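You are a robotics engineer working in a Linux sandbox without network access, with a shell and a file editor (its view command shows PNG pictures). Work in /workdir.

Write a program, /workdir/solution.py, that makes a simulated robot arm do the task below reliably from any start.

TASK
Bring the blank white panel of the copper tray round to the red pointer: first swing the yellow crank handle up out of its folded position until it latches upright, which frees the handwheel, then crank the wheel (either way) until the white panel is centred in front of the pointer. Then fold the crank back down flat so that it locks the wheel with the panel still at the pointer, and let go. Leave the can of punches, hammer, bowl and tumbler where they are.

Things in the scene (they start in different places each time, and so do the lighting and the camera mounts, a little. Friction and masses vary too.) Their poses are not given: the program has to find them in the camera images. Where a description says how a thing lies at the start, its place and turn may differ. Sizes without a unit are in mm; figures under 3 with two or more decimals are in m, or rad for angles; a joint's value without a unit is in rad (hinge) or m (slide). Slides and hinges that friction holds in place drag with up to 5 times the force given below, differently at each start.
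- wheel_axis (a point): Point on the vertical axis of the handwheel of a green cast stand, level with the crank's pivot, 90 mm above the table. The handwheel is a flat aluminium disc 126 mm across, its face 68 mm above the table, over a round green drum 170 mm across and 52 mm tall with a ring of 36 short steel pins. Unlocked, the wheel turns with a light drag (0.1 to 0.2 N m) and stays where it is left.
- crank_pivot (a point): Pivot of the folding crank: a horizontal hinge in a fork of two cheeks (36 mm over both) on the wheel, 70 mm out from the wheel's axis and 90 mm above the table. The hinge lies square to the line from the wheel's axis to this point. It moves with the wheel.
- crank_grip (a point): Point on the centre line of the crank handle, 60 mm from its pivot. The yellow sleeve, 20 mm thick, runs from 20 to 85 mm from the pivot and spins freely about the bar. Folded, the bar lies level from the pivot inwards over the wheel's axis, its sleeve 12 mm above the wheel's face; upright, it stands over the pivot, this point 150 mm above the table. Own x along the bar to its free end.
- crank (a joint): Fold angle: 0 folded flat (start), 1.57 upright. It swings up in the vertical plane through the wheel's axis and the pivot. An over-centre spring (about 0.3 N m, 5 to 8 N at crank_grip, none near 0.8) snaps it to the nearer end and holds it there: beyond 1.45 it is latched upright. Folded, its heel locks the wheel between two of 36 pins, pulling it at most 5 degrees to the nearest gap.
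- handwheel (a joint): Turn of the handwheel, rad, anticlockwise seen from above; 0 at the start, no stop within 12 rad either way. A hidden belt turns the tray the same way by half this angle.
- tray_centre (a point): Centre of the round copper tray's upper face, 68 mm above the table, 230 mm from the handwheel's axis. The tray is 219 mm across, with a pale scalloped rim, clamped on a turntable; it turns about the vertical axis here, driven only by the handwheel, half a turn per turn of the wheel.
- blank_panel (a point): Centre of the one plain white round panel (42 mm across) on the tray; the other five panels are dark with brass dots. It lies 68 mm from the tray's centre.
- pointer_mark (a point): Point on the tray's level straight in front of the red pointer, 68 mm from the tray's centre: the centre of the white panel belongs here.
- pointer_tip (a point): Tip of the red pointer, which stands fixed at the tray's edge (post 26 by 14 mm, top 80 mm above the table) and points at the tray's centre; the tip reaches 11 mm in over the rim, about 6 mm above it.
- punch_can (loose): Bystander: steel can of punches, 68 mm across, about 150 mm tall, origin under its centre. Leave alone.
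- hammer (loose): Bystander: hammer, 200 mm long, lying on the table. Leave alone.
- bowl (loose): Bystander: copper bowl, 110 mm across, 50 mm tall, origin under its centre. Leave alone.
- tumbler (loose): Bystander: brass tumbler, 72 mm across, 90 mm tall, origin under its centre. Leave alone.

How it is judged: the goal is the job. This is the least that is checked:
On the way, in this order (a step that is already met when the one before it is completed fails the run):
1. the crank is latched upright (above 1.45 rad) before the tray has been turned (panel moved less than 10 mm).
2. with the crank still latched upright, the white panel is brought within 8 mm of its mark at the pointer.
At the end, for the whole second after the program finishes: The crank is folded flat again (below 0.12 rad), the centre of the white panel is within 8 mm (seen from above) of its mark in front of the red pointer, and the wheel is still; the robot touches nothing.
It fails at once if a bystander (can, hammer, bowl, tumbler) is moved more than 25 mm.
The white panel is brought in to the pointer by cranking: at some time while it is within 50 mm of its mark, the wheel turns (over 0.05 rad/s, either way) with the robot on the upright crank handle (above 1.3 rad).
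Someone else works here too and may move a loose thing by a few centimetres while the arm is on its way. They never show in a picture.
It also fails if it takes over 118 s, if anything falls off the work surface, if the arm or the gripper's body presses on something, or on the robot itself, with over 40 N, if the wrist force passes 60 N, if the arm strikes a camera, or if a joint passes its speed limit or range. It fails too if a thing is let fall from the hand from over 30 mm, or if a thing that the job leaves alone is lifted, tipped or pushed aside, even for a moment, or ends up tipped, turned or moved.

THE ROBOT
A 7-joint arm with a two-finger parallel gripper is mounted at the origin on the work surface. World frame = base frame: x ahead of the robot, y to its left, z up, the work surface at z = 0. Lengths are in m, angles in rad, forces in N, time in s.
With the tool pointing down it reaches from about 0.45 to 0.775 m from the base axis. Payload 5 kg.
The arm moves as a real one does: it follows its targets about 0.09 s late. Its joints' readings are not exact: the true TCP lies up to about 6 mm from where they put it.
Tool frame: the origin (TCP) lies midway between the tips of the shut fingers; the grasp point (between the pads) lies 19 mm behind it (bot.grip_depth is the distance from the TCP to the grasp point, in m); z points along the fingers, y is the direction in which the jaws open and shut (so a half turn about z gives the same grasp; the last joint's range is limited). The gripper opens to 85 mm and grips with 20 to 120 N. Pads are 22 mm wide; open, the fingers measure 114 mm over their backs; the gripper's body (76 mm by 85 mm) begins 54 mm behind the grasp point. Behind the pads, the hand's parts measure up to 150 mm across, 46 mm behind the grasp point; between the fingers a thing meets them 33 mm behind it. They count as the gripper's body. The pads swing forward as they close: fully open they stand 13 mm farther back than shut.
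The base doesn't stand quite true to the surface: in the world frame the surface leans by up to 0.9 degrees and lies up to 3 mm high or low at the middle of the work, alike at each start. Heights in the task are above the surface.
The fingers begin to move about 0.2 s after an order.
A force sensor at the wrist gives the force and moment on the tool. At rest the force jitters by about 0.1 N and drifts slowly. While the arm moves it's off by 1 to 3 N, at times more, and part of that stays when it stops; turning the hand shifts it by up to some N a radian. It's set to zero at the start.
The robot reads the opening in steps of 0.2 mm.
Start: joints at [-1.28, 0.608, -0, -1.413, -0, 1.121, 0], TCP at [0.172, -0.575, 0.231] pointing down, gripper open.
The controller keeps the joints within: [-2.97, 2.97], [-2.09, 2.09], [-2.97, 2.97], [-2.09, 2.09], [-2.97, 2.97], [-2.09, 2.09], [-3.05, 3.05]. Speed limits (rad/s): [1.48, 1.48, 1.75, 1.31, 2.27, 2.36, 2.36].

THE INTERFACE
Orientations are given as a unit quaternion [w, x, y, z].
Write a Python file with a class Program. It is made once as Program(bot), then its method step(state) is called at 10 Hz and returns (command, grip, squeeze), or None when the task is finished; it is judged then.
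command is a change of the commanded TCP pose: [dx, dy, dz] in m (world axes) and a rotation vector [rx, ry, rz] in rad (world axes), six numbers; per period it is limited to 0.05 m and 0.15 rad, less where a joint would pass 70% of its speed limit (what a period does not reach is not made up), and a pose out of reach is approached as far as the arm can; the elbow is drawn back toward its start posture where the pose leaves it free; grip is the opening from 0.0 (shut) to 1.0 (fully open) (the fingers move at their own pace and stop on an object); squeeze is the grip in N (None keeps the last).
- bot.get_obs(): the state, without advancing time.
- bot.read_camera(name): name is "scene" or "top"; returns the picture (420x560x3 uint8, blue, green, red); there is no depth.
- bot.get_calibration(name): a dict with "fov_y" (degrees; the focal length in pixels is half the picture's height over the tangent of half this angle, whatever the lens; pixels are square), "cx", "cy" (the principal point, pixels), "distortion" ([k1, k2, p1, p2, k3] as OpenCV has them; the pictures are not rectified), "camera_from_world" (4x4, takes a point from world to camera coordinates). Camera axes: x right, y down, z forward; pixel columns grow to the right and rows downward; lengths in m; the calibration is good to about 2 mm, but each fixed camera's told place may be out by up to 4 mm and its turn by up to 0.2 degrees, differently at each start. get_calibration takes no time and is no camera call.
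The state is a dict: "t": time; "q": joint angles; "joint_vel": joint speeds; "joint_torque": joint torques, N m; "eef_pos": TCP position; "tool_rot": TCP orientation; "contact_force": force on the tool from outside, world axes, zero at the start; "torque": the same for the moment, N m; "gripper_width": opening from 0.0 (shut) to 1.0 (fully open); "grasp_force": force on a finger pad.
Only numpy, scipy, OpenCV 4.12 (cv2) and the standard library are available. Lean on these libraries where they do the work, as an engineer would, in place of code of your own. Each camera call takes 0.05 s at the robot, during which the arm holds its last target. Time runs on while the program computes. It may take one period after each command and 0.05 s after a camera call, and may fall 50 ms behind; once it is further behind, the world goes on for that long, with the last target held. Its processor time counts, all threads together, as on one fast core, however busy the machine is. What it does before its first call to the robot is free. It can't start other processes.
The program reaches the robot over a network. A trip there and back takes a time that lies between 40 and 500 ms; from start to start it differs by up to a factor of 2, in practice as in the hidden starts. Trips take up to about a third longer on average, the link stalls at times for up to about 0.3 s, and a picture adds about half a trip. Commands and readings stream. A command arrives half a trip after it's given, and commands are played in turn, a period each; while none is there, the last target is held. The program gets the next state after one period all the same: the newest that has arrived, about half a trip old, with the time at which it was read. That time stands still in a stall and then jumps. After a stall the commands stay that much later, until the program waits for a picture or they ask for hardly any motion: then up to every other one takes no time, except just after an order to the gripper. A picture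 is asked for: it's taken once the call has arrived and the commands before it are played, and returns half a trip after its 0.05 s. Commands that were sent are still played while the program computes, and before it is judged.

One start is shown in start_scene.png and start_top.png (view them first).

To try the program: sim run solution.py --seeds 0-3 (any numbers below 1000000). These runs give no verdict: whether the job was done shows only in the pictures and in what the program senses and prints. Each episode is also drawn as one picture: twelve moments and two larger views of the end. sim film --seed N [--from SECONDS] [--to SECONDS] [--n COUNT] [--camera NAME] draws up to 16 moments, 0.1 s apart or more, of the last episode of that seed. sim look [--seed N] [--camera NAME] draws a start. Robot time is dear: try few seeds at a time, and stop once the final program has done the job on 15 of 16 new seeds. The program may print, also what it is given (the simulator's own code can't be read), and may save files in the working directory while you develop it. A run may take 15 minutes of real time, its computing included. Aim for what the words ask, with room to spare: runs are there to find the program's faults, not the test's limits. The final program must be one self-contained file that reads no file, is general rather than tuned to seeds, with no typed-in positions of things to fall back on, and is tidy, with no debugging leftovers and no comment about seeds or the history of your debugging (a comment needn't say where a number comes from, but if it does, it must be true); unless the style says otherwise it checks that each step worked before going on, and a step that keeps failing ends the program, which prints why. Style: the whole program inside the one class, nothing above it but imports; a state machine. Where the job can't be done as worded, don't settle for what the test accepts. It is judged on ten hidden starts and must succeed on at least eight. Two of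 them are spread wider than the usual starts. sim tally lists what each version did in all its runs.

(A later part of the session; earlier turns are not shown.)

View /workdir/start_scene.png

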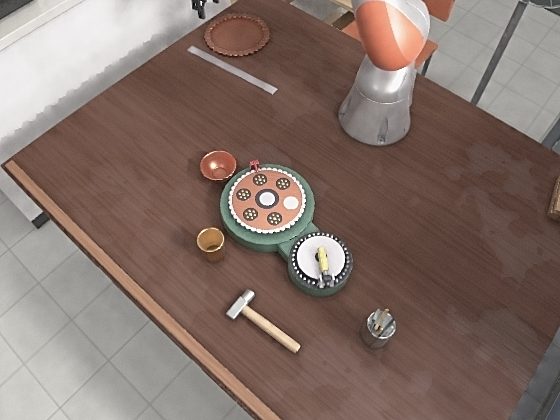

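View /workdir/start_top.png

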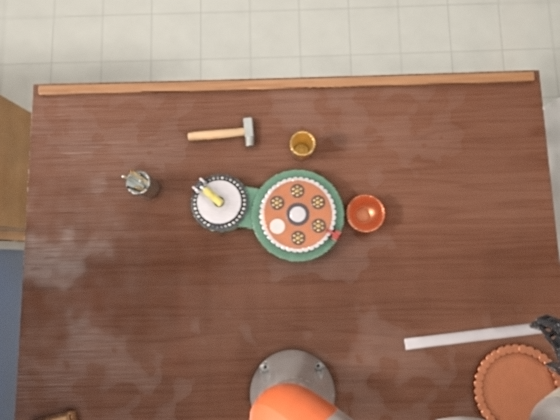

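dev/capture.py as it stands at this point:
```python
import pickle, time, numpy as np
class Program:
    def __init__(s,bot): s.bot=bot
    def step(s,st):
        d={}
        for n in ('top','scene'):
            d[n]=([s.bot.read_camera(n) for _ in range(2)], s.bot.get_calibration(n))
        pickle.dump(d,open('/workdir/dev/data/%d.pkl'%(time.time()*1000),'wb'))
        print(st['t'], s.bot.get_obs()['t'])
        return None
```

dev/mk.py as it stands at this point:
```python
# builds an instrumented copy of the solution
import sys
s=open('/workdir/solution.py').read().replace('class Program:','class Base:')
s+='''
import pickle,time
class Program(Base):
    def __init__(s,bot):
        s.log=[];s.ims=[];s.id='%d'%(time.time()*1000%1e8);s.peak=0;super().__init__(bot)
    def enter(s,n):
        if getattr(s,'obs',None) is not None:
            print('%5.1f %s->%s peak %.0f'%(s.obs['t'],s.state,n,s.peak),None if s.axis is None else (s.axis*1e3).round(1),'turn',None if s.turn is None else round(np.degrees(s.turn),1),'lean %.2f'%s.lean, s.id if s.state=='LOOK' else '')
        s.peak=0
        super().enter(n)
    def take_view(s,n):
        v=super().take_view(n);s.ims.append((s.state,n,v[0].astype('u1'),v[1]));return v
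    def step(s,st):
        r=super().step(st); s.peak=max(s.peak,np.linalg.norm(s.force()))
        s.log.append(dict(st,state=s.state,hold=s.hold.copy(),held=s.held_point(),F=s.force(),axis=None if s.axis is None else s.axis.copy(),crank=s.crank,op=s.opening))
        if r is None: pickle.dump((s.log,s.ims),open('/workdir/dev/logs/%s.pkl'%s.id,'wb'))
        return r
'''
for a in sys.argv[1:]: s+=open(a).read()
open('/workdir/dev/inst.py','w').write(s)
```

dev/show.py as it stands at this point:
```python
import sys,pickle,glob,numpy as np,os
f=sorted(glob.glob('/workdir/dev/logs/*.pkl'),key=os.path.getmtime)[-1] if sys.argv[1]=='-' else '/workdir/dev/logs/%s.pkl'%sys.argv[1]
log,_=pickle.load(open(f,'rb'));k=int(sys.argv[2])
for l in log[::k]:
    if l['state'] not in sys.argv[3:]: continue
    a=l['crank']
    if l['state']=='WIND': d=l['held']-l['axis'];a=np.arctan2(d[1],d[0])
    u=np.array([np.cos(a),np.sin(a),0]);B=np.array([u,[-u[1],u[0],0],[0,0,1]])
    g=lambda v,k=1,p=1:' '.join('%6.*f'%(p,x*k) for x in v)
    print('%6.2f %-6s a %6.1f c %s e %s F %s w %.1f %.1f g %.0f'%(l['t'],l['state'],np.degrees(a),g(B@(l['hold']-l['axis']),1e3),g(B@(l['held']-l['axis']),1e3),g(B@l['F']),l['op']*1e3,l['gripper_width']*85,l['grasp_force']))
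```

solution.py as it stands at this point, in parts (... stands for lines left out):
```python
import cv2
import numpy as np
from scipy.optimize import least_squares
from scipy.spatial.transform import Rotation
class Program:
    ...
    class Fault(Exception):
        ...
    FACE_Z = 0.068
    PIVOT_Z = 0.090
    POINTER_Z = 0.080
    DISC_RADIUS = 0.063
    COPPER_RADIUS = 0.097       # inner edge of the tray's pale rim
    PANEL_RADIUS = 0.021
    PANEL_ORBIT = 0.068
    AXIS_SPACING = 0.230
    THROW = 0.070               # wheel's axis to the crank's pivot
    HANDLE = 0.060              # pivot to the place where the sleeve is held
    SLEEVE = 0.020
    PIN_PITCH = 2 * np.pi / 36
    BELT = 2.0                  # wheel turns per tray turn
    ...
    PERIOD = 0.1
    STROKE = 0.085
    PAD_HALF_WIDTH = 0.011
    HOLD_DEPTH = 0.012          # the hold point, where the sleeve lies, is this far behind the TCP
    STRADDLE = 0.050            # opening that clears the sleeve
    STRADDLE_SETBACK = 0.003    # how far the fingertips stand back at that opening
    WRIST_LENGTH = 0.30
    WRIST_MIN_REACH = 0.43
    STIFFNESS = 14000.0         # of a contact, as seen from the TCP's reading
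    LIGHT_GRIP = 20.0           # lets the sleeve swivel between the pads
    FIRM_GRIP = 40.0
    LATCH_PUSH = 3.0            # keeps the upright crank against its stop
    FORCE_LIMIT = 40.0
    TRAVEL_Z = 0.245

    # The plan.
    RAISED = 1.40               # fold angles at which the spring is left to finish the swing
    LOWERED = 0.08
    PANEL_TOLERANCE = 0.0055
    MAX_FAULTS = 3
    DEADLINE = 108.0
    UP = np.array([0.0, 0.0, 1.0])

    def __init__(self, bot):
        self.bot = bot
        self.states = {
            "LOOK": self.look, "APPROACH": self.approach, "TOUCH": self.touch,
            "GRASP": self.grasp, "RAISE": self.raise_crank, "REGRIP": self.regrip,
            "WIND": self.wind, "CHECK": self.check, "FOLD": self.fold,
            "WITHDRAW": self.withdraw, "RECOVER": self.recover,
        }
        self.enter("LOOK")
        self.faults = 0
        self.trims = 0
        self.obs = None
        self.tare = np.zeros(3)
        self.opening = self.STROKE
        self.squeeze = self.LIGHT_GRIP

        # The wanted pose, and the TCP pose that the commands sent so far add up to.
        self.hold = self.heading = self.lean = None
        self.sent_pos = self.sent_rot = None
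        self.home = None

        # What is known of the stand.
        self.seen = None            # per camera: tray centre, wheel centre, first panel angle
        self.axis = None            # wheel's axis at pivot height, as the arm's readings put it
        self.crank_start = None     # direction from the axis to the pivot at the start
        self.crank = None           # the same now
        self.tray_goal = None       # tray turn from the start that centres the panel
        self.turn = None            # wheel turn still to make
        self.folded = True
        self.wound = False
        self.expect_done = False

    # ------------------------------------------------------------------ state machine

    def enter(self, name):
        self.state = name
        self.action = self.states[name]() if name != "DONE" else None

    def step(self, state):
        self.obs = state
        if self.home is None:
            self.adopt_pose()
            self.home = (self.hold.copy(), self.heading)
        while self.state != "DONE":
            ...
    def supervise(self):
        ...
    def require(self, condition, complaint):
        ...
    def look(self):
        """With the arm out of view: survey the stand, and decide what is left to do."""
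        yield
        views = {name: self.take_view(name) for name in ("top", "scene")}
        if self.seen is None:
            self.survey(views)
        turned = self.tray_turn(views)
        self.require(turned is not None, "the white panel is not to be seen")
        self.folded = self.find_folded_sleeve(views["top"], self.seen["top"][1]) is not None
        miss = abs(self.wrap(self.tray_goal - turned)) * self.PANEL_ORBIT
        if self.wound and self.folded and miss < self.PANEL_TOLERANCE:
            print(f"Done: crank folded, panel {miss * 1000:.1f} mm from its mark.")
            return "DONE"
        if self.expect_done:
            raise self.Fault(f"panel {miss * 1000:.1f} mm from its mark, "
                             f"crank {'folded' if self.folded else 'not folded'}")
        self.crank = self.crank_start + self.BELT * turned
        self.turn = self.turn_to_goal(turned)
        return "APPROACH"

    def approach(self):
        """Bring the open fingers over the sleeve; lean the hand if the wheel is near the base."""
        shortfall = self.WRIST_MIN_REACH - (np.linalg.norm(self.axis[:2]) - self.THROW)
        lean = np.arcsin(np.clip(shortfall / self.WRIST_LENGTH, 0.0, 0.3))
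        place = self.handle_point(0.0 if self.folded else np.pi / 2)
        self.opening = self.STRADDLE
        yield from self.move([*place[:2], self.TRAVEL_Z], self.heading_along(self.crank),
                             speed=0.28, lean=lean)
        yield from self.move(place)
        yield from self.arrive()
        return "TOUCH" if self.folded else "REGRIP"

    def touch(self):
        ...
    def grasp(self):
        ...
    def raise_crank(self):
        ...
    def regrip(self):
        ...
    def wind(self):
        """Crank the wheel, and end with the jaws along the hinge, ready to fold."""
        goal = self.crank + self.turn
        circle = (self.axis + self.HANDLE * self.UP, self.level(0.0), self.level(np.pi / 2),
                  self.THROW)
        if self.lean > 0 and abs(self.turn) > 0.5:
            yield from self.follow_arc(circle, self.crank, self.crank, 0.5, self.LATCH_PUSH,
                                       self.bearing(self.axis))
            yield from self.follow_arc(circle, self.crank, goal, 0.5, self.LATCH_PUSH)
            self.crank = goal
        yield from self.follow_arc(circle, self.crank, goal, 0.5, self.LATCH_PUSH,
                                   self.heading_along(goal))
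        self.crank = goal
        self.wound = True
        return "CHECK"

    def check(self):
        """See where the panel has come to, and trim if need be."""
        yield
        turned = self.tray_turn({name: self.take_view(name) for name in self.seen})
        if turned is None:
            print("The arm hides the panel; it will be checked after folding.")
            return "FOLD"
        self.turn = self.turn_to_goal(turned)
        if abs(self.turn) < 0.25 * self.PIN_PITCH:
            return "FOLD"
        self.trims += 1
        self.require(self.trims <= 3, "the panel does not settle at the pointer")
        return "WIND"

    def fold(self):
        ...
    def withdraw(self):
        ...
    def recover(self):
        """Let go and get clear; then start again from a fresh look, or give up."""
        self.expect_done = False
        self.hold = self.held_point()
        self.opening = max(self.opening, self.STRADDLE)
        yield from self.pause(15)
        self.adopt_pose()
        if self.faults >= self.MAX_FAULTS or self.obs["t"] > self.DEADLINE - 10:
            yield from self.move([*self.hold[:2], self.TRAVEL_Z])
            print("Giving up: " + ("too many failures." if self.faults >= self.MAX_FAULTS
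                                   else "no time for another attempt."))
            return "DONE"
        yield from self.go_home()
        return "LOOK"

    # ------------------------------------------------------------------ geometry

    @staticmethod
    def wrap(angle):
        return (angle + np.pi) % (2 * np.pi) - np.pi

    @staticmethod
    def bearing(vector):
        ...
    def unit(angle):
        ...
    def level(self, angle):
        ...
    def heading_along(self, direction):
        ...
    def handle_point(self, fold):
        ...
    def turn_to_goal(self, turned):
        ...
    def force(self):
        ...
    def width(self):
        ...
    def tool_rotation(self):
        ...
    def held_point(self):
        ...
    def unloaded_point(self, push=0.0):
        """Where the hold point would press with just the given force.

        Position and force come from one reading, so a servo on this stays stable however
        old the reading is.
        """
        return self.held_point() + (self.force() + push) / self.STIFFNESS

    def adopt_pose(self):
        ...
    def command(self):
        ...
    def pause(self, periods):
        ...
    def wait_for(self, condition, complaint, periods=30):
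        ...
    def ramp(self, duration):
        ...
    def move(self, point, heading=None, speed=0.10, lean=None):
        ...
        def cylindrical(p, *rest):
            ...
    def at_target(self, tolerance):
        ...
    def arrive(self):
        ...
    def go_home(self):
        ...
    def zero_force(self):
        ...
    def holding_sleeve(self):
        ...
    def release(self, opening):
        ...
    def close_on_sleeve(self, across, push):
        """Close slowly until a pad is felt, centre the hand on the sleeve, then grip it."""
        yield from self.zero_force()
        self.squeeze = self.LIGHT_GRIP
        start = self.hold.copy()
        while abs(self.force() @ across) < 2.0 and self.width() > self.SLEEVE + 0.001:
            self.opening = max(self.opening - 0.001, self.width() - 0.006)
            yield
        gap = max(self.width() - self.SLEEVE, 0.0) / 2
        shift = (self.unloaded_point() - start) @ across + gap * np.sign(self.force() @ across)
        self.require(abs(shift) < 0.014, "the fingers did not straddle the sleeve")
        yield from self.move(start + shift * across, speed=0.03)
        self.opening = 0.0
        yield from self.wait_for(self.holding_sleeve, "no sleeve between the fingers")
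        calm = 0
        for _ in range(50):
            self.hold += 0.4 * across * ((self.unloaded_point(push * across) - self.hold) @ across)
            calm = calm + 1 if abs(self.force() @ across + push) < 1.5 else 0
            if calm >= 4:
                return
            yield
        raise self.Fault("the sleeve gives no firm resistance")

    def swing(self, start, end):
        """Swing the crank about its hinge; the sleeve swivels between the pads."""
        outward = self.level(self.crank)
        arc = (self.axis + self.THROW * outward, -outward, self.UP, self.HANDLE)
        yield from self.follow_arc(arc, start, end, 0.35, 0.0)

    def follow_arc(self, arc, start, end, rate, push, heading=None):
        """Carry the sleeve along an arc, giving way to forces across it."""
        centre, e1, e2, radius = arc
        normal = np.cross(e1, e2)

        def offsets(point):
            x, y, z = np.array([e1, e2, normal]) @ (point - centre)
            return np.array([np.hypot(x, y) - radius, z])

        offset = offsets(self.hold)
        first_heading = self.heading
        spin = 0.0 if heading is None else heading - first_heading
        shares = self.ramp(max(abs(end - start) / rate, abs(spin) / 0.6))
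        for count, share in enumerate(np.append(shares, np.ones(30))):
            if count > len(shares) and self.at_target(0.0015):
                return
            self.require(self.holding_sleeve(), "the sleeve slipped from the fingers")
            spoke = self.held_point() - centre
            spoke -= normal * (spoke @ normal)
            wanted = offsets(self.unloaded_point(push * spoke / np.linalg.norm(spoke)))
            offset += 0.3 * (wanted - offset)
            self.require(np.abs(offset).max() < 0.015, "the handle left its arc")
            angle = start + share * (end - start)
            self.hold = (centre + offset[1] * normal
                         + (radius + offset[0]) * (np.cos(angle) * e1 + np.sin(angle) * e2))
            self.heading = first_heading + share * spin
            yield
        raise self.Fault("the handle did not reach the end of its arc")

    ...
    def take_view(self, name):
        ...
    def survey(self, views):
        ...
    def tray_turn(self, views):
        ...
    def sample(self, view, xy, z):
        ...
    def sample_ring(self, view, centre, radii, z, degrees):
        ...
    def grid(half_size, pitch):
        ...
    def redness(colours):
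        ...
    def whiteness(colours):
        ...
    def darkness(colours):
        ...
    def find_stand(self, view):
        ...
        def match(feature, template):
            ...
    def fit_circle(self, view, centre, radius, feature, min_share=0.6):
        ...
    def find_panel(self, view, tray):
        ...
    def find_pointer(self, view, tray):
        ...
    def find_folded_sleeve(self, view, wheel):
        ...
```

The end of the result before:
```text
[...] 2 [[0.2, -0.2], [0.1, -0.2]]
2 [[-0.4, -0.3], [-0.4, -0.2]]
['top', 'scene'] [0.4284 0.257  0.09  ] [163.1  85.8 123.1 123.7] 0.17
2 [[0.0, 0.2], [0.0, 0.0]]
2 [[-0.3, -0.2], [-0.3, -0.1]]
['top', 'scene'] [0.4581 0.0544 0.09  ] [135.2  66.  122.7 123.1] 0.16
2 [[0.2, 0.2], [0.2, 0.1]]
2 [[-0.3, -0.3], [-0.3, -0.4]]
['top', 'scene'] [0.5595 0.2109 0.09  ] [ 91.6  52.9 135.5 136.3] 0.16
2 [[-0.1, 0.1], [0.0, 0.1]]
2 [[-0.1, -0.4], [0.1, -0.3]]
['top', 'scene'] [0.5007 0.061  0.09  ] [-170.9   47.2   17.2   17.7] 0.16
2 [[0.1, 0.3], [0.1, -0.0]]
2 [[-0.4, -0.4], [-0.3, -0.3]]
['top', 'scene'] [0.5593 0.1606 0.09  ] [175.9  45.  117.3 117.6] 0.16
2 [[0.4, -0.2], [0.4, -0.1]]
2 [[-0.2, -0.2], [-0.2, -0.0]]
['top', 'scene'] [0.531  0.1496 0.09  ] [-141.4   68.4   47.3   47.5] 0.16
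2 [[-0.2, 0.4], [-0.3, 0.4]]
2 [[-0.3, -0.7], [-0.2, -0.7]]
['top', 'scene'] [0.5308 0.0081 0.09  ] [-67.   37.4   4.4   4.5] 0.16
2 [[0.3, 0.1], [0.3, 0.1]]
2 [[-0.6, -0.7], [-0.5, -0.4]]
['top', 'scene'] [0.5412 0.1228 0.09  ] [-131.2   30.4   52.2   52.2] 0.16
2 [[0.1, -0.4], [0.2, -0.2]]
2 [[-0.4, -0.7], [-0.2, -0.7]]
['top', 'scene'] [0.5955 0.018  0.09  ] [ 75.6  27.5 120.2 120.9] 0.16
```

```bash
cd /workdir; python3 - <<'E'
s=open('/workdir/solution.py').read()
a=s.index("        self.expect_done = False\n        self.hold = self.held_point()");b=s.index("    # ------------------------------------------------------------------ geometry")
s=s[:a]+'''        self.expect_done = False
        self.opening = max(self.opening, self.STRADDLE)
        yield from self.move(self.held_point(), speed=0.08)
        yield from self.pause(15)
        self.adopt_pose()
        if self.faults >= self.MAX_FAULTS or self.obs["t"] > self.DEADLINE - self.RETRY_TIME:
            print("Giving up: " + ("too many failures." if self.faults >= self.MAX_FAULTS
                                   else "no time for another attempt."))
            yield from self.move([*self.hold[:2], self.TRAVEL_Z])
            return "DONE"
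        yield from self.go_home()
        return "LOOK"

'''+s[b:]
s=s.replace('''    DEADLINE = 108.0
''','''    DEADLINE = 110.0            # the hand must be off the crank by then
    RETRY_TIME = 42.0           # about what another attempt takes up to that point
''')
s=s.replace('''        return "TOUCH" if self.folded else "REGRIP"
''','''        if not self.folded:
            return "REGRIP"
        return "GRASP" if self.wound else "TOUCH"
''')
s=s.replace("0.25 * self.PIN_PITCH","0.3 * self.PIN_PITCH")
s=s.replace('''            yield from self.follow_arc(circle, self.crank, self.crank, 0.5, self.LATCH_PUSH,
                                       self.bearing(self.axis))
            yield from self.follow_arc(circle, self.crank, goal, 0.5, self.LATCH_PUSH)
            self.crank = goal
        yield from self.follow_arc(circle, self.crank, goal, 0.5, self.LATCH_PUSH,
                                   self.heading_along(goal))
        self.crank = goal
''','''            # Lean straight away from the base while passing the near side of the circle.
            legs = [(self.crank, self.bearing(self.axis)), (goal, self.bearing(self.axis))] + legs
        for angle, heading in legs:
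            yield from self.follow_arc(circle, self.crank, angle, self.WIND_RATE,
                                       self.LATCH_PUSH, heading)
            self.crank = angle
''')
s=s.replace('''        if self.lean > 0 and abs''','''        legs = [(goal, self.heading_along(goal))]
        if self.lean > 0 and abs''')
s=s.replace("self.follow_arc(arc, start, end, 0.35, 0.0)","self.follow_arc(arc, start, end, self.SWING_RATE, 0.0, self.heading)")
s=s.replace("rate, push, heading=None):","rate, push, heading):").replace("spin = 0.0 if heading is None else heading - first_heading","spin = heading - first_heading")
s=s.replace('''    PANEL_TOLERANCE''','''    SWING_RATE = 0.35           # rad/s
    WIND_RATE = 0.5
    PANEL_TOLERANCE''',1)
s=s.replace('''        if self.expect_done:
            raise self.Fault(f"panel {miss * 1000:.1f} mm from its mark, "
                             f"crank {'folded' if self.folded else 'not folded'}")
''','''        self.require(not self.expect_done, f"panel {miss * 1000:.1f} mm from its mark, "
                                           f"crank {'folded' if self.folded else 'not folded'}")
''')
s=s.replace('''        """Carry the sleeve along an arc, giving way to forces across it."""''','''        """Carry the sleeve along an arc, giving way to forces across it.

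        The arc is (centre, direction of angle 0, direction of a quarter turn, radius). The hand
        presses outward with the force push, and turns to the given heading on the way.
        """''')
open('/workdir/solution.py','w').write(s)
E
sed -i 's/range(2)\]/range(1)]/; s#dev/data/#dev/data2/#; /print/d' dev/capture.py; mkdir -p dev/data2; sim run dev/capture.py --seeds 100-127 | tail -1; sed 's#dev/data/#dev/data2/#;s/in (0,1)/in (0,)/' dev/vt.py > /tmp/vt2.py; python3 /tmp/vt2.py
cat > dev/inj.py <<'E'
class Program(Program):
    n=0
    def supervise(s):
        super().supervise()
        if s.state=='WIND' and s.faults==0:
            s.n+=1
            s.require(s.n<55,'injected')
    def survey(s,v):
        super().survey(v); s.axis+=[.005,-.005,0]
E
python3 dev/mk.py dev/inj.py; sim run dev/inst.py --seeds 5
```

```text
28 run
['top', 'scene'] [0.4778 0.0292 0.09  ] [171.3  60.8 119.7 120.1] 0.18
['top', 'scene'] [0.5278 0.0306 0.09  ] [-158.9   34.3   92.1   92.3] 0.16
['top', 'scene'] [0.4988 0.1197 0.09  ] [119.7  49.6 148.5 149.1] 0.16
['top', 'scene'] [0.5431 0.1701 0.09  ] [ 99.   81.3 177.8 178.3] 0.16
['top', 'scene'] [0.5534 0.199  0.09  ] [149.7  65.5 116.8 117. ] 0.16
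['top', 'scene'] [0.5114 0.1353 0.09  ] [-78.3  48.9  35.3  35.6] 0.16
['top', 'scene'] [0.5078 0.2062 0.09  ] [168.8  51.9  99.2 100.1] 0.17
['top', 'scene'] [0.4977 0.1506 0.09  ] [168.9  53.4  60.2  60.3] 0.16
['top', 'scene'] [0.6033 0.2184 0.09  ] [-102.4   56.3   33.3   33.5] 0.16
['top', 'scene'] [0.5377 0.0662 0.09  ] [-126.6   59.2   83.    83.2] 0.17
['top', 'scene'] [0.4245 0.1384 0.09  ] [-91.   54.3  51.8  52.1] 0.16
['top', 'scene'] [0.4674 0.1624 0.09  ] [178.1  46.6  53.   53.1] 0.16
['top', 'scene'] [0.4516 0.1515 0.09  ] [-156.2   81.5   51.    51.2] 0.16
['top', 'scene'] [0.4069 0.0914 0.09  ] [128.   94.1 178.6 178.7] 0.16
['top', 'scene'] [0.4236 0.2138 0.09  ] [-151.9   67.    60.    60.2] 0.16
['top', 'scene'] [0.462  0.0808 0.09  ] [-149.    90.8   96.2   96.4] 0.16
['top', 'scene'] [0.4387 0.1349 0.09  ] [-149.    53.    40.7   40.9] 0.16
['top', 'scene'] [0.5804 0.1319 0.09  ] [-122.3   58.2   81.1   81.8] 0.16
['top', 'scene'] [0.5508 0.1612 0.09  ] [116.2  48.3  88.4  89.2] 0.16
['top', 'scene'] [0.5188 0.0179 0.09  ] [ 99.3  43.4 141.1 141.5] 0.16
['top', 'scene'] [0.4266 0.037  0.09  ] [-154.6   58.5   51.3   51.1] 0.16
['top', 'scene'] [0.5687 0.0413 0.09  ] [ 75.   34.7 122.1 122.6] 0.16
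['top', 'scene'] [0.5943 0.0703 0.09  ] [109.8  65.9 141.6 141.5] 0.16
['top', 'scene'] [0.5794 0.2713 0.09  ] [-162.3   60.    83.6   84.2] 0.17
['top', 'scene'] [0.4546 0.0552 0.09  ] [-133.2   69.8  105.6  106.3] 0.16
['top', 'scene'] [0.6027 0.1166 0.09  ] [-113.3   63.3   70.7   71. ] 0.16
['top', 'scene'] [0.5027 0.1018 0.09  ] [-112.    62.    61.3   61.4] 0.16
seed 5: ran (106.43 s, 0.24 s of it while the program computed)
  peaks (forces smoothed over 0.04 s; joint_speed as a share of its limit): {'wrist_N': 23.69, 'joint_speed': 0.36}
  printed:
      0.0 LOOK->APPROACH peak 0 [505.7  56.   90. ] turn -340.0 lean 0.00 17467221
      6.9 APPROACH->TOUCH peak 6 [505.7  56.   90. ] turn -340.0 lean 0.00 
     13.8 TOUCH->GRASP peak 25 [505.7  56.   92.3] turn -340.0 lean 0.00 
     17.7 GRASP->RAISE peak 13 [500.   61.4  92.3] turn -340.0 lean 0.00 
     23.2 RAISE->REGRIP peak 12 [500.   61.4  92.3] turn -340.0 lean 0.00 
     31.4 REGRIP->WIND peak 9 [499.6  60.9  92.3] turn -340.0 lean 0.00 
    36.8 s, WIND failed: injected
     36.8 WIND->RECOVER peak 5 [499.6  60.9  92.3] turn -340.0 lean 0.00 
     43.0 RECOVER->LOOK peak 4 [499.6  60.9  92.3] turn -340.0 lean 0.00 
     43.1 LOOK->APPROACH peak 1 [499.6  60.9  92.3] turn -192.3 lean 0.00 17467221
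     49.5 APPROACH->REGRIP peak 3 [499.6  60.9  92.3] turn -192.3 lean 0.00 
    62.0 s, REGRIP failed: the sleeve gives no firm resistance
     62.0 REGRIP->RECOVER peak 6 [499.6  60.9  92.3] turn -192.3 lean 0.00 
     68.1 RECOVER->LOOK peak 4 [499.6  60.9  92.3] turn -192.3 lean 0.00 
     68.2 LOOK->APPROACH peak 1 [499.6  60.9  92.3] turn -192.3 lean 0.00 17467221
     74.5 APPROACH->REGRIP peak 2 [499.6  60.9  92.3] turn -192.3 lean 0.00 
     83.2 REGRIP->WIND peak 6 [499.4  60.2  92.3] turn -192.3 lean 0.00 
     90.9 WIND->CHECK peak 7 [499.4  60.2  92.3] turn -192.3 lean 0.00 
     91.0 CHECK->FOLD peak 2 [499.4  60.2  92.3] turn 1.3 lean 0.00 
     98.5 FOLD->WITHDRAW peak 15 [499.3  59.9  93.6] turn 1.3 lean 0.00 
    103.9 WITHDRAW->LOOK peak 2 [499.3  59.9  93.6] turn 1.3 lean 0.00 
    Done: crank folded, panel 0.8 mm from its mark.
    104.0 LOOK->DONE peak 1 [499.3  59.9  93.6] turn 1.3 lean 0.00 17467221
seed 5 drawn, picture: /workdir/pics/film_47_5.png
1 run
```

```bash
cd /workdir; ls dev/data2 | wc -l; python3 dev/show.py 17467221 2 REGRIP | awk '($1>28&&$1<32)||($1>54.5&&$1<62)||$1>79'; python3 dev/show.py 17467221 2 GRASP
```

```text
27
 28.07 REGRIP a   47.0 c   70.0   -0.0   60.0 e   70.0    0.0   60.0 F   -0.3   -0.1    0.0 w 32.1 37.3 g 0
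 28.24 REGRIP a   47.0 c   70.0   -0.0   60.0 e   70.0    0.0   60.0 F   -0.1    0.1    0.3 w 31.1 37.1 g 0
 28.48 REGRIP a   47.0 c   70.0   -0.0   60.0 e   70.0    0.0   60.0 F    0.2    0.1   -0.0 w 29.1 34.1 g 0
 28.66 REGRIP a   47.0 c   70.0   -0.0   60.0 e   70.0    0.0   60.0 F    0.1   -0.2   -0.2 w 27.1 32.4 g 0
 28.88 REGRIP a   47.0 c   70.0   -0.0   60.0 e   70.0    0.0   60.0 F    0.2   -0.2   -0.1 w 25.2 31.2 g 0
 29.07 REGRIP a   47.0 c   70.0   -0.0   60.0 e   70.0    0.0   60.0 F    0.1   -0.0    0.5 w 23.2 29.2 g 0
 29.28 REGRIP a   47.0 c   70.0   -0.0   60.0 e   70.0    0.0   60.0 F   -0.0    0.1   -0.0 w 21.4 27.1 g 0
 29.43 REGRIP a   47.0 c   70.0   -0.0   60.0 e   70.0    0.0   60.0 F    0.1    0.0    0.1 w 20.1 26.1 g 0
 29.69 REGRIP a   47.0 c   70.0   -0.0   60.0 e   70.0    0.0   60.0 F   -0.3    0.2   -0.1 w 18.1 23.3 g 0
 29.88 REGRIP a   47.0 c   70.0   -0.0   60.0 e   70.0    0.0   60.0 F   -0.6    0.3    0.3 w 16.1 21.4 g 0
 30.06 REGRIP a   47.0 c   69.8   -0.0   60.0 e   69.7   -0.0   60.0 F   -4.6   -0.0    3.7 w 16.1 20.2 g 2
 30.27 REGRIP a   47.0 c   69.4   -0.0   60.0 e   69.6   -0.0   60.0 F   -6.0    0.0    6.1 w 16.1 19.4 g 21
 30.48 REGRIP a   47.0 c   69.3   -0.0   60.0 e   69.6   -0.0   60.0 F   -5.3   -0.1    5.6 w 0.0 19.4 g 20
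 30.67 REGRIP a   47.0 c   69.4    0.0   60.0 e   69.4   -0.0   60.1 F   -3.0    0.1    4.9 w 0.0 19.4 g 20
 30.88 REGRIP a   47.0 c   69.4    0.0   60.0 e   69.3   -0.0   60.1 F   -1.1    0.1    3.6 w 0.0 19.4 g 20
 31.07 REGRIP a   47.0 c   69.4    0.0   60.0 e   69.3   -0.0   60.1 F   -1.8   -0.1    3.8 w 0.0 19.4 g 20
 31.29 REGRIP a   47.0 c   69.4    0.0   60.0 e   69.3   -0.0   60.1 F   -2.0    0.3    4.2 w 0.0 19.4 g 20
 54.53 REGRIP a -100.7 c   70.0   -0.0   60.0 e   70.0    0.0   60.0 F   -0.1   -0.1    0.3 w 31.6 36.9 g 0
 54.73 REGRIP a -100.7 c   70.0   -0.0   60.0 e   70.0   -0.0   60.0 F   -0.2   -0.0    0.4 w 29.6 35.1 g 0
 54.84 REGRIP a -100.7 c   70.0   -0.0   60.0 e   70.0   -0.0   60.0 F    0.0   -0.3    0.3 w 28.7 34.7 g 0
 55.11 REGRIP a -100.7 c   70.0   -0.0   60.0 e   70.0    0.0   60.0 F   -0.0   -0.2    0.2 w 26.7 32.6 g 0
 55.33 REGRIP a -100.7 c   70.0   -0.0   60.0 e   70.0    0.0   60.0 F   -0.1    0.0    0.1 w 24.8 30.6 g 0
 55.51 REGRIP a -100.7 c   70.0   -0.0   60.0 e   70.0   -0.0   60.0 F   -0.0    0.2    0.2 w 22.8 28.8 g 0
 55.73 REGRIP a -100.7 c   70.0   -0.0   60.0 e   70.0   -0.0   60.0 F   -0.1   -0.3    0.2 w 21.8 27.7 g 0
 55.90 REGRIP a -100.7 c   70.0   -0.0   60.0 e   70.0   -0.0   60.0 F   -0.0   -0.1    0.2 w 19.9 25.9 g 0
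 56.09 REGRIP a -100.7 c   70.0   -0.0   60.0 e   70.0    0.0   60.0 F   -0.2   -0.2    0.2 w 18.1 24.1 g 0
 56.32 REGRIP a -100.7 c   70.0   -0.0   60.0 e   70.0    0.0   60.0 F   -0.3   -0.4    0.2 w 16.9 22.9 g 0
 56.53 REGRIP a -100.7 c   70.1    0.0   60.0 e   70.1    0.0   60.0 F    1.9   -0.2    1.1 w 15.9 20.8 g 1
 56.73 REGRIP a -100.7 c   70.4    0.0   60.0 e   70.2    0.1   60.1 F    4.1   -0.7    4.5 w 15.9 19.4 g 20
 56.89 REGRIP a -100.7 c   70.6   -0.0   60.0 e   70.2    0.1   60.1 F    4.3   -0.7    4.5 w 15.9 19.4 g 20
 57.12 REGRIP a -100.7 c   70.7   -0.0   60.0 e   70.3    0.1   60.1 F    3.6   -0.3    4.5 w 0.0 19.4 g 20
 57.33 REGRIP a -100.7 c   70.7   -0.0   60.0 e   70.5    0.1   60.1 F    1.1   -0.6    4.0 w 0.0 19.4 g 20
 57.51 REGRIP a -100.7 c   70.7   -0.0   60.0 e   70.6    0.1   60.1 F   -0.5   -0.8    3.9 w 0.0 19.4 g 20
 57.73 REGRIP a -100.7 c   70.7   -0.0   60.0 e   70.6    0.1   60.1 F   -1.2   -0.5    4.0 w 0.0 19.4 g 20
 57.92 REGRIP a -100.7 c   70.7   -0.0   60.0 e   70.6    0.1   60.1 F   -1.2   -0.7    3.8 w 0.0 19.4 g 20
 58.13 REGRIP a -100.7 c   70.7   -0.0   60.0 e   70.6    0.1   60.1 F   -1.5   -0.5    3.8 w 0.0 19.4 g 20
 58.33 REGRIP a -100.7 c   70.7    0.0   60.0 e   70.6    0.1   60.1 F   -1.3   -0.8    3.8 w 0.0 19.4 g 20
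 58.49 REGRIP a -100.7 c   70.7    0.0   60.0 e   70.6    0.1   60.1 F   -1.3   -0.7    3.7 w 0.0 19.4 g 20
 58.73 REGRIP a -100.7 c   70.7   -0.0   60.0 e   70.6    0.1   60.1 F   -1.6   -0.6    3.8 w 0.0 19.4 g 20
 58.92 REGRIP a -100.7 c   70.8   -0.0   60.0 e   70.6    0.1   60.1 F   -1.3   -0.8    3.8 w 0.0 19.4 g 20
 59.12 REGRIP a -100.7 c   70.8   -0.0   60.0 e   70.6    0.1   60.1 F   -1.3   -0.6    4.0 w 0.0 19.4 g 20
 59.33 REGRIP a -100.7 c   70.8   -0.0   60.0 e   70.6    0.1   60.1 F   -1.3   -0.6    3.9 w 0.0 19.4 g 20
 59.52 REGRIP a -100.7 c   70.8   -0.0   60.0 e   70.6    0.1   60.1 F   -1.3   -0.4    3.8 w 0.0 19.4 g 20
 59.72 REGRIP a -100.7 c   70.8   -0.0   60.0 e   70.6    0.1   60.1 F   -1.5   -0.3    3.8 w 0.0 19.4 g 20
 59.90 REGRIP a -100.7 c   70.8    0.0   60.0 e   70.6    0.1   60.1 F   -1.2   -0.7    3.8 w 0.0 19.4 g 20
 60.12 REGRIP a -100.7 c   70.8    0.0   60.0 e   70.6    0.1   60.1 F   -1.4   -0.7    4.1 w 0.0 19.4 g 20
 60.33 REGRIP a -100.7 c   70.8    0.0   60.0 e   70.7    0.1   60.1 F   -1.5   -0.6    4.2 w 0.0 19.4 g 20
 60.52 REGRIP a -100.7 c   70.8    0.0   60.0 e   70.7    0.1   60.1 F   -1.4   -0.7    3.7 w 0.0 19.4 g 20
 60.71 REGRIP a -100.7 c   70.8   -0.0   60.0 e   70.7    0.1   60.1 F   -1.6   -0.8    4.0 w 0.0 19.4 g 20
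 60.92 REGRIP a -100.7 c   70.8   -0.0   60.0 e   70.7    0.1   60.1 F   -1.3   -0.6    4.0 w 0.0 19.4 g 20
 61.12 REGRIP a -100.7 c   70.8   -0.0   60.0 e   70.7    0.1   60.1 F   -1.4   -0.6    3.9 w 0.0 19.4 g 20
 61.30 REGRIP a -100.7 c   70.8    0.0   60.0 e   70.7    0.1   60.1 F   -1.3   -1.0    4.0 w 0.0 19.4 g 20
 61.53 REGRIP a -100.7 c   70.8    0.0   60.0 e   70.7    0.1   60.1 F   -1.4   -0.7    3.8 w 0.0 19.4 g 20
 61.73 REGRIP a -100.7 c   70.8    0.0   60.0 e   70.7    0.1   60.1 F   -1.3   -0.5    4.1 w 0.0 19.4 g 20
 61.92 REGRIP a -100.7 c   70.8    0.0   60.0 e   70.7    0.1   60.1 F   -1.4   -0.7    3.8 w 0.0 19.4 g 20
 79.05 REGRIP a -100.7 c   70.0    0.0   60.0 e   70.0   -0.0   60.0 F   -0.0    0.0   -0.1 w 35.1 41.0 g 0
 79.26 REGRIP a -100.7 c   70.0    0.0   60.0 e   70.0   -0.0   60.0 F    0.0    0.1   -0.3 w 33.1 38.8 g 0
 79.48 REGRIP a -100.7 c   70.0    0.0   60.0 e   70.0   -0.0   60.0 F    0.1    0.0   -0.1 w 31.1 36.1 g 0
 79.67 REGRIP a -100.7 c   70.0    0.0   60.0 e   70.0    0.0   60.0 F   -0.2   -0.0   -0.2 w 29.1 34.3 g 0
 79.88 REGRIP a -100.7 c   70.0    0.0   60.0 e   70.0   -0.0   60.0 F   -0.0    0.0   -0.1 w 27.1 32.2 g 0
 80.08 REGRIP a -100.7 c   70.0    0.0   60.0 e   70.0   -0.0   60.0 F   -0.1   -0.1   -0.2 w 25.1 30.2 g 0
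 80.28 REGRIP a -100.7 c   70.0    0.0   60.0 e   70.0    0.0   60.0 F   -0.2    0.2   -0.2 w 23.1 28.4 g 0
 80.46 REGRIP a -100.7 c   70.0    0.0   60.0 e   70.0   -0.0   60.0 F    0.1    0.0    0.0 w 21.1 26.7 g 0
 80.62 REGRIP a -100.7 c   70.0    0.0   60.0 e   70.0    0.0   60.0 F   -0.2    0.0    0.2 w 19.1 25.1 g 0
 80.88 REGRIP a -100.7 c   70.0    0.0   60.0 e   70.0    0.0   60.0 F   -0.2    0.2    0.0 w 17.1 22.2 g 0
 81.08 REGRIP a -100.7 c   70.1    0.0   60.0 e   70.1    0.0   60.0 F    4.1   -0.2    2.9 w 16.1 20.2 g 2
 81.24 REGRIP a -100.7 c   70.3    0.0   60.0 e   70.2    0.0   60.1 F    3.7   -0.7    4.2 w 16.1 19.4 g 17
 81.47 REGRIP a -100.7 c   70.5    0.0   60.0 e   70.2    0.0   60.1 F    3.5   -0.4    4.6 w 16.1 19.4 g 21
 81.64 REGRIP a -100.7 c   70.6    0.0   60.0 e   70.3    0.1   60.1 F    2.2   -0.5    4.1 w 0.0 19.4 g 21
 81.86 REGRIP a -100.7 c   70.7    0.0   60.0 e   70.5    0.1   60.1 F    0.3   -0.7    4.2 w 0.0 19.4 g 21
 82.08 REGRIP a -100.7 c   70.7    0.0   60.0 e   70.6    0.1   60.1 F   -0.5   -0.5    3.9 w 0.0 19.4 g 21
 82.26 REGRIP a -100.7 c   70.7    0.0   60.0 e   70.6    0.1   60.1 F   -1.1   -0.8    3.9 w 0.0 19.4 g 21
 82.48 REGRIP a -100.7 c   70.7    0.0   60.0 e   70.6    0.1   60.1 F   -1.5   -0.5    4.0 w 0.0 19.4 g 21
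 82.67 REGRIP a -100.7 c   70.7    0.0   60.0 e   70.6    0.1   60.1 F   -1.3   -0.6    4.0 w 0.0 19.4 g 21
 82.87 REGRIP a -100.7 c   70.7    0.0   60.0 e   70.6    0.1   60.1 F   -1.4   -0.8    4.3 w 0.0 19.4 g 21
 83.08 REGRIP a -100.7 c   70.7    0.0   60.0 e   70.6    0.1   60.1 F   -1.6   -0.7    4.1 w 0.0 19.4 g 21
 13.87 GRASP  a   47.0 c   10.0    0.0    0.0 e   10.0   -0.0   -0.0 F    0.4   -0.4   -0.2 w 50.0 50.0 g 0
 14.08 GRASP  a   47.0 c   10.0    0.0    0.0 e   10.0    0.0    0.0 F   -0.1   -0.1   -0.1 w 49.0 50.0 g 0
 14.22 GRASP  a   47.0 c   10.0    0.0    0.0 e   10.0    0.0   -0.0 F   -0.1    0.1    0.3 w 47.0 50.0 g 0
 14.48 GRASP  a   47.0 c   10.0    0.0    0.0 e   10.0    0.0    0.0 F   -0.1   -0.1    0.3 w 45.0 50.0 g 0
 14.68 GRASP  a   47.0 c   10.0    0.0    0.0 e   10.0    0.0    0.0 F   -0.2    0.0    0.1 w 43.0 47.9 g 0
 14.87 GRASP  a   47.0 c   10.0    0.0    0.0 e   10.0    0.0    0.0 F   -0.2    0.0    0.3 w 41.0 46.1 g 0
 15.09 GRASP  a   47.0 c   10.0    0.0    0.0 e   10.0    0.0    0.0 F   -0.1    0.2    0.2 w 39.0 44.1 g 0
 15.26 GRASP  a   47.0 c   10.0    0.0    0.0 e   10.0    0.0    0.0 F   -0.3    0.1    0.1 w 37.0 42.0 g 0
 15.43 GRASP  a   47.0 c   10.0    0.0    0.0 e   10.0    0.0    0.0 F    0.0   -0.2   -0.1 w 35.0 40.6 g 0
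 15.68 GRASP  a   47.0 c   10.0    0.0    0.0 e   10.0    0.0   -0.0 F   -0.2    0.1    0.1 w 33.0 39.0 g 0
 15.88 GRASP  a   47.0 c   10.0    0.0    0.0 e   10.0    0.0    0.0 F    0.0    0.2    0.1 w 31.0 36.9 g 0
 16.07 GRASP  a   47.0 c   10.0    0.5    0.0 e   10.0    0.2   -0.0 F    0.0    2.1    0.3 w 30.0 35.1 g 1
 16.29 GRASP  a   47.0 c   10.0    3.0    0.0 e    9.9    0.6   -0.1 F    0.5    9.2    0.6 w 30.0 32.6 g 5
 16.49 GRASP  a   47.0 c   10.0    6.4    0.0 e   10.0    1.2   -0.2 F    1.3   13.2    0.8 w 30.0 30.6 g 7
 16.67 GRASP  a   47.0 c   10.0    7.9    0.0 e   10.0    2.3   -0.1 F    1.0    5.3   -0.0 w 30.0 30.0 g 3
 16.85 GRASP  a   47.0 c   10.0    7.9    0.0 e   10.0    4.7   -0.0 F   -0.4    0.3    0.4 w 0.0 30.0 g 0
 17.08 GRASP  a   47.0 c   10.0    7.9    0.0 e   10.0    7.4    0.0 F   -0.4    0.2    0.4 w 0.0 30.0 g 0
 17.26 GRASP  a   47.0 c   10.0    7.9    0.0 e   10.0    7.9    0.0 F   -0.1    0.2    0.5 w 0.0 30.0 g 0
 17.46 GRASP  a   47.0 c   10.0    7.9    0.0 e   10.0    7.9    0.0 F   -0.7    0.4    1.7 w 0.0 19.0 g 24
```

```bash
cd /workdir; python3 - <<'E'
s=open('/workdir/solution.py').read()
s=s.replace("self.held_point() + (self.force() + push) / self.STIFFNESS","self.held_point() + self.force() / self.STIFFNESS + push / self.TARGET_STIFFNESS")
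s=s.replace('''    LIGHT_GRIP =''','''    TARGET_STIFFNESS = 7000.0   # the same seen from the commanded pose, with the arm's own give
    LIGHT_GRIP =''',1)
s=s.replace("+ push) < 1.5","+ push) < 2.0")
s=s.replace('"""Where the hold point would press with just the given force.','"""The target at which the hand would press with just the given force.')
open('/workdir/solution.py','w').write(s)
E
for s in 112 113 114 115 116 117 118 119 120 121 122 123; do echo $s $(sim look --seed $s --camera top); done > /tmp/l.txt; python3 - <<'E'
import glob,pickle,cv2,numpy as np
fs=sorted(glob.glob('/workdir/dev/data2/*'));D=[pickle.load(open(f,'rb'))['top'][0][0].astype(float) for f in fs]
for l in open('/tmp/l.txt'):
    im=cv2.imread(l.split()[-1]);e=[abs(d-im).mean() for d in D];print(l.split()[0],np.argmin(e),round(min(e),1))
E
```

```text
112 11 1.5
113 12 1.5
114 13 1.6
115 14 1.6
116 15 1.5
117 16 1.5
118 17 1.4
119 18 1.4
120 19 1.4
121 20 1.6
122 21 1.6
123 22 1.6
```

```bash
cd /workdir; cat > dev/inj.py <<'E'
class Program(Program):
    def survey(s,v):
        super().survey(v); s.axis+=[.002,.006,0]; s.tray_goal-=.17
    def withdraw(s):
        if s.faults==0: s.tray_goal+=.17
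        return (yield from super().withdraw())
E
python3 dev/mk.py dev/inj.py; sim run dev/inst.py --seeds 114; cat > dev/reach.py <<'E'
import sys,pickle,numpy as np,glob
for i in sys.argv[1:]:
    log,_=pickle.load(open('/workdir/dev/logs/%s.pkl'%i,'rb'));q=np.array([l['q'] for l in log]);print(i,np.abs(q).max(0).round(2))
E
python3 dev/reach.py $(ls -t dev/logs | head -1 | cut -d. -f1); python3 dev/show.py - 4 RAISE WIND
```

```text
seed 114: ran (108.93 s, 0.24 s of it while the program computed)
  peaks (forces smoothed over 0.04 s; joint_speed as a share of its limit): {'wrist_N': 25.73, 'joint_speed': 0.4}
  printed:
      0.0 LOOK->APPROACH peak 0 [408.9  97.4  90. ] turn 240.0 lean 0.00 17594751
      7.7 APPROACH->TOUCH peak 2 [408.9  97.4  90. ] turn 240.0 lean 0.27 
     14.4 TOUCH->GRASP peak 20 [408.9  97.4  91.7] turn 240.0 lean 0.27 
     19.9 GRASP->RAISE peak 4 [409.4  97.4  91.7] turn 240.0 lean 0.27 
     25.5 RAISE->REGRIP peak 12 [409.4  97.4  91.7] turn 240.0 lean 0.27 
     33.6 REGRIP->WIND peak 27 [409.9  90.4  91.7] turn 240.0 lean 0.27 
     46.0 WIND->CHECK peak 5 [409.9  90.4  91.7] turn 240.0 lean 0.27 
     46.1 CHECK->FOLD peak 3 [409.9  90.4  91.7] turn -2.1 lean 0.27 
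     54.3 FOLD->WITHDRAW peak 16 [410.6  90.   91.2] turn -2.1 lean 0.27 
     59.0 WITHDRAW->LOOK peak 2 [410.6  90.   91.2] turn -2.1 lean 0.00 
    59.1 s, LOOK failed: panel 8.0 mm from its mark, crank folded
     59.1 LOOK->RECOVER peak 1 [410.6  90.   91.2] turn -2.1 lean 0.00 17594751
     63.9 RECOVER->LOOK peak 2 [410.6  90.   91.2] turn -2.1 lean 0.00 
     64.0 LOOK->APPROACH peak 1 [410.6  90.   91.2] turn 17.8 lean 0.00 17594751
     71.4 APPROACH->GRASP peak 6 [410.6  90.   91.2] turn 17.8 lean 0.27 
     76.6 GRASP->RAISE peak 5 [410.4  89.5  91.2] turn 17.8 lean 0.27 
     82.2 RAISE->REGRIP peak 11 [410.4  89.5  91.2] turn 17.8 lean 0.27 
     90.2 REGRIP->WIND peak 5 [410.4  89.5  91.2] turn 17.8 lean 0.27 
     93.2 WIND->CHECK peak 6 [410.4  89.5  91.2] turn 17.8 lean 0.27 
     93.3 CHECK->FOLD peak 2 [410.4  89.5  91.2] turn -1.5 lean 0.27 
    101.6 FOLD->WITHDRAW peak 16 [411.3  89.4  91.7] turn -1.5 lean 0.27 
    106.3 WITHDRAW->LOOK peak 3 [411.3  89.4  91.7] turn -1.5 lean 0.00 
    Done: crank folded, panel 3.5 mm from its mark.
    106.4 LOOK->DONE peak 1 [411.3  89.4  91.7] turn -1.5 lean 0.00 17594751
seed 114 drawn, picture: /workdir/pics/film_48_114.png
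1 run
17594751 [1.28 0.67 0.43 2.04 0.51 1.24 0.97]
 19.85 RAISE  a   94.0 c   10.0    0.0    0.4 e   10.1   -0.0    0.0 F    0.8    0.7    1.8 w 0.0 19.2 g 22
 20.26 RAISE  a   94.0 c   10.4    0.0    6.3 e   10.0   -0.0    0.0 F    0.6    0.7    2.4 w 0.0 19.2 g 22
 20.67 RAISE  a   94.0 c   11.9   -0.0   14.5 e   10.1    0.1    1.9 F   -0.5   -1.7  -12.0 w 0.0 19.2 g 20
 21.06 RAISE  a   94.0 c   14.5   -0.0   22.5 e   10.8    0.1    9.3 F   -0.4   -1.9  -11.5 w 0.0 19.2 g 20
 21.47 RAISE  a   94.0 c   18.3   -0.0   29.9 e   12.8    0.1   17.7 F   -0.3   -1.6  -11.0 w 0.0 19.2 g 20
 21.78 RAISE  a   94.0 c   23.1   -0.0   36.8 e   15.1    0.1   23.9 F   -0.9   -1.3  -10.3 w 0.0 19.2 g 20
 22.25 RAISE  a   94.0 c   28.8   -0.0   42.9 e   19.9    0.1   32.4 F   -1.1   -1.2   -9.0 w 0.0 19.2 g 20
 22.65 RAISE  a   94.0 c   35.3   -0.0   48.1 e   25.0    0.1   39.0 F   -0.6   -1.5   -8.5 w 0.0 19.2 g 20
 23.07 RAISE  a   94.0 c   42.4   -0.0   52.2 e   31.3    0.1   45.0 F   -0.2   -0.7   -7.8 w 0.0 19.2 g 21
 23.47 RAISE  a   94.0 c   50.1    0.0   55.3 e   38.2    0.1   49.7 F    0.3   -0.4   -8.0 w 0.0 19.2 g 22
 23.87 RAISE  a   94.0 c   57.6   -0.0   57.2 e   45.5    0.1   53.5 F    0.7   -1.1   -7.2 w 0.0 19.2 g 22
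 24.25 RAISE  a   94.0 c   60.1   -0.0   57.3 e   53.0    0.1   56.0 F    0.5   -1.1   -7.4 w 0.0 19.2 g 24
 24.63 RAISE  a   94.0 c   60.1    0.0   57.1 e   59.0    0.1   57.2 F   -0.9   -1.2   -6.3 w 50.0 19.2 g 25
 24.98 RAISE  a   94.0 c   60.1    0.0   57.1 e   59.9    0.0   57.2 F   -1.9   -0.9    0.7 w 50.0 19.2 g 26
 33.83 WIND   a   94.0 c   70.0    0.0   60.2 e   69.8    0.0   60.0 F   -3.7   -0.2    3.1 w 0.0 19.4 g 26
 34.23 WIND   a   93.9 c   70.0    0.0   60.3 e   69.8   -0.0   60.1 F   -3.2   -0.7    2.3 w 0.0 19.0 g 46
 34.66 WIND   a   94.0 c   70.0    0.0   60.2 e   69.8   -0.0   60.2 F   -3.2   -0.4   -1.4 w 0.0 19.0 g 46
 35.04 WIND   a   93.9 c   69.8    4.2   60.1 e   69.7    0.0   60.2 F   -3.8   -0.7   -0.8 w 0.0 19.0 g 46
 35.45 WIND   a   95.1 c   68.1   15.9   60.2 e   69.8    0.0   60.1 F   -3.4   -2.1    1.1 w 0.0 19.0 g 46
 35.83 WIND   a  103.5 c   67.2   19.5   60.1 e   69.8    0.0   60.1 F   -2.4   -2.1   -1.8 w 0.0 19.0 g 46
 36.27 WIND   a  115.9 c   67.5   18.4   59.9 e   69.7   -0.0   60.1 F   -2.9   -2.8   -3.3 w 0.0 19.0 g 46
 36.66 WIND   a  127.1 c   67.4   18.7   59.9 e   69.8    0.0   60.0 F   -2.7   -2.0   -0.7 w 0.0 19.0 g 46
 37.04 WIND   a  138.0 c   67.4   19.3   59.9 e   69.8   -0.0   59.9 F   -0.8   -2.1   -1.8 w 0.0 19.0 g 46
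 37.46 WIND   a  150.0 c   67.7   18.7   59.7 e   69.9   -0.0   59.8 F   -0.7   -2.7   -4.4 w 0.0 19.0 g 46
 37.87 WIND   a  161.7 c   68.0   18.4   59.6 e   70.1    0.0   59.7 F    0.3   -2.4   -1.8 w 0.0 19.0 g 46
 38.27 WIND   a  173.1 c   68.1   18.4   59.5 e   70.2    0.0   59.6 F   -0.4   -2.6   -1.0 w 0.0 19.0 g 46
 38.58 WIND   a -177.8 c   67.4   21.3   59.4 e   70.3   -0.0   59.5 F   -0.9   -2.5   -2.2 w 0.0 19.0 g 46
 39.06 WIND   a -164.3 c   68.2   18.8   59.3 e   70.5   -0.0   59.4 F   -1.1   -2.2   -2.6 w 0.0 19.0 g 46
 39.43 WIND   a -153.5 c   68.1   19.6   59.3 e   70.5    0.0   59.3 F   -1.2   -2.8   -1.4 w 0.0 19.0 g 46
 39.84 WIND   a -141.9 c   68.2   19.3   59.2 e   70.6   -0.0   59.3 F   -2.0   -2.7   -0.9 w 0.0 19.0 g 46
 40.26 WIND   a -130.0 c   68.3   18.8   59.1 e   70.7   -0.0   59.2 F   -3.1   -2.5   -1.3 w 0.0 19.0 g 46
 40.65 WIND   a -118.8 c   68.2   19.1   59.1 e   70.7    0.0   59.2 F   -3.6   -2.2    0.2 w 0.0 19.0 g 46
 40.98 WIND   a -109.3 c   67.6   21.3   59.2 e   70.6   -0.0   59.1 F   -3.5   -2.3    1.4 w 0.0 19.0 g 46
 41.45 WIND   a  -96.0 c   68.2   19.1   59.2 e   70.6    0.0   59.2 F   -3.6   -2.5    0.1 w 0.0 19.0 g 46
 41.78 WIND   a  -86.5 c   67.5   21.4   59.2 e   70.6   -0.0   59.2 F   -3.3   -1.9    0.4 w 0.0 19.0 g 46
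 42.25 WIND   a  -73.1 c   68.1   19.1   59.3 e   70.5    0.0   59.2 F   -3.1   -2.4    2.7 w 0.0 19.0 g 46
 42.67 WIND   a  -61.2 c   68.3   18.6   59.3 e   70.5   -0.0   59.3 F   -3.0   -2.0    1.7 w 0.0 19.0 g 46
 43.05 WIND   a  -50.5 c   68.0   19.4   59.4 e   70.5    0.0   59.3 F   -2.8   -1.9    1.5 w 0.0 19.0 g 46
 43.47 WIND   a  -38.6 c   69.2   14.7   59.5 e   70.5   -0.0   59.4 F   -1.5   -1.6    2.3 w 0.0 19.0 g 46
 43.86 WIND   a  -28.6 c   70.7    3.2   59.6 e   70.5    0.0   59.5 F   -2.9   -2.1    2.2 w 0.0 19.0 g 46
 44.27 WIND   a  -26.2 c   70.8    0.2   59.6 e   70.6   -0.0   59.5 F   -2.0   -2.2   -0.2 w 0.0 19.0 g 46
 44.62 WIND   a  -26.1 c   70.9    0.1   59.5 e   70.6    0.0   59.6 F   -1.5   -0.9   -1.1 w 0.0 19.0 g 46
 45.03 WIND   a  -26.1 c   70.9    0.1   59.6 e   70.6    0.0   59.5 F   -2.0   -0.5    0.9 w 0.0 19.0 g 46
 45.42 WIND   a  -26.1 c   70.9    0.1   59.6 e   70.6   -0.0   59.5 F   -2.4   -0.7    0.5 w 0.0 19.0 g 46
 45.81 WIND   a  -26.1 c   70.9    0.1   59.5 e   70.6    0.0   59.5 F   -2.6   -0.2   -1.1 w 0.0 19.0 g 46
 76.86 RAISE  a  336.1 c   10.1   -0.0    2.5 e   10.0    0.0    0.0 F   -0.0   -0.1    1.2 w 0.0 19.4 g 20
 77.25 RAISE  a  336.1 c   10.9    0.0   10.4 e   10.0   -0.0    0.6 F    0.2    0.6   -7.4 w 0.0 19.4 g 20
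 77.64 RAISE  a  336.1 c   13.0    0.1   18.6 e   10.4    0.0    6.6 F    0.7    1.7   -9.8 w 0.0 19.2 g 20
 78.03 RAISE  a  336.1 c   16.2    0.1   26.3 e   11.8    0.0   14.7 F   -0.3    1.8   -9.9 w 0.0 19.2 g 20
 78.43 RAISE  a  336.1 c   20.4    0.1   33.6 e   14.4    0.0   22.6 F   -1.9    0.2   -9.2 w 0.0 19.2 g 20
 78.82 RAISE  a  336.1 c   25.5    0.0   40.2 e   17.8    0.0   29.8 F   -3.3   -0.3   -7.9 w 0.0 19.2 g 20
 79.23 RAISE  a  336.1 c   31.5   -0.0   46.1 e   22.6   -0.1   37.0 F   -3.4   -0.1   -6.6 w 0.0 19.2 g 20
 79.65 RAISE  a  336.1 c   38.3   -0.1   51.0 e   28.5   -0.2   43.5 F   -3.6   -0.8   -4.5 w 0.0 19.2 g 21
 80.06 RAISE  a  336.1 c   45.7   -0.2   55.0 e   35.1   -0.2   49.0 F   -4.0   -0.7   -3.2 w 0.0 19.2 g 21
 80.43 RAISE  a  336.1 c   53.6   -0.3   57.9 e   41.8   -0.3   53.2 F   -4.0   -0.8   -1.3 w 0.0 19.2 g 22
 80.87 RAISE  a  336.1 c   59.3   -0.4   59.3 e   50.2   -0.4   56.9 F   -3.4   -0.9    0.1 w 0.0 19.2 g 23
 81.26 RAISE  a  336.1 c   59.7   -0.5   59.5 e   57.4   -0.4   59.0 F   -2.8   -1.1    1.1 w 0.0 19.2 g 24
 81.66 RAISE  a  336.1 c   59.7   -0.5   59.5 e   59.4   -0.5   59.4 F   -2.8    0.9   -0.5 w 50.0 19.2 g 24
 82.03 RAISE  a  336.1 c   59.7   -0.5   59.5 e   59.7   -0.5   59.5 F   -0.1    0.1    0.3 w 50.0 39.8 g 0
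 90.46 WIND   a  -23.8 c   70.0    1.2   60.1 e   69.6   -0.0   60.0 F   -0.5    0.3    1.7 w 0.0 19.4 g 19
 90.84 WIND   a  -23.8 c   69.8    5.1   60.3 e   69.8    0.0   60.1 F   -3.3   -1.1    3.4 w 0.0 19.0 g 47
 91.24 WIND   a  -21.7 c   69.8    6.7   60.3 e   69.8    0.0   60.2 F   -1.6   -1.6    2.7 w 0.0 19.0 g 46
 91.65 WIND   a  -18.2 c   70.0    6.6   60.3 e   70.0   -0.0   60.3 F    0.7   -1.9    0.5 w 0.0 19.0 g 46
 92.06 WIND   a  -14.7 c   70.2    6.5   60.4 e   70.1   -0.0   60.3 F    0.7   -1.2    2.6 w 0.0 19.0 g 46
 92.42 WIND   a  -11.6 c   70.4    6.3   60.5 e   70.3   -0.0   60.4 F    1.0   -1.3    2.8 w 0.0 19.0 g 46
 92.83 WIND   a   -8.1 c   70.8    2.6   60.6 e   70.5    0.0   60.5 F    0.4   -1.7    1.2 w 0.0 19.0 g 46
```

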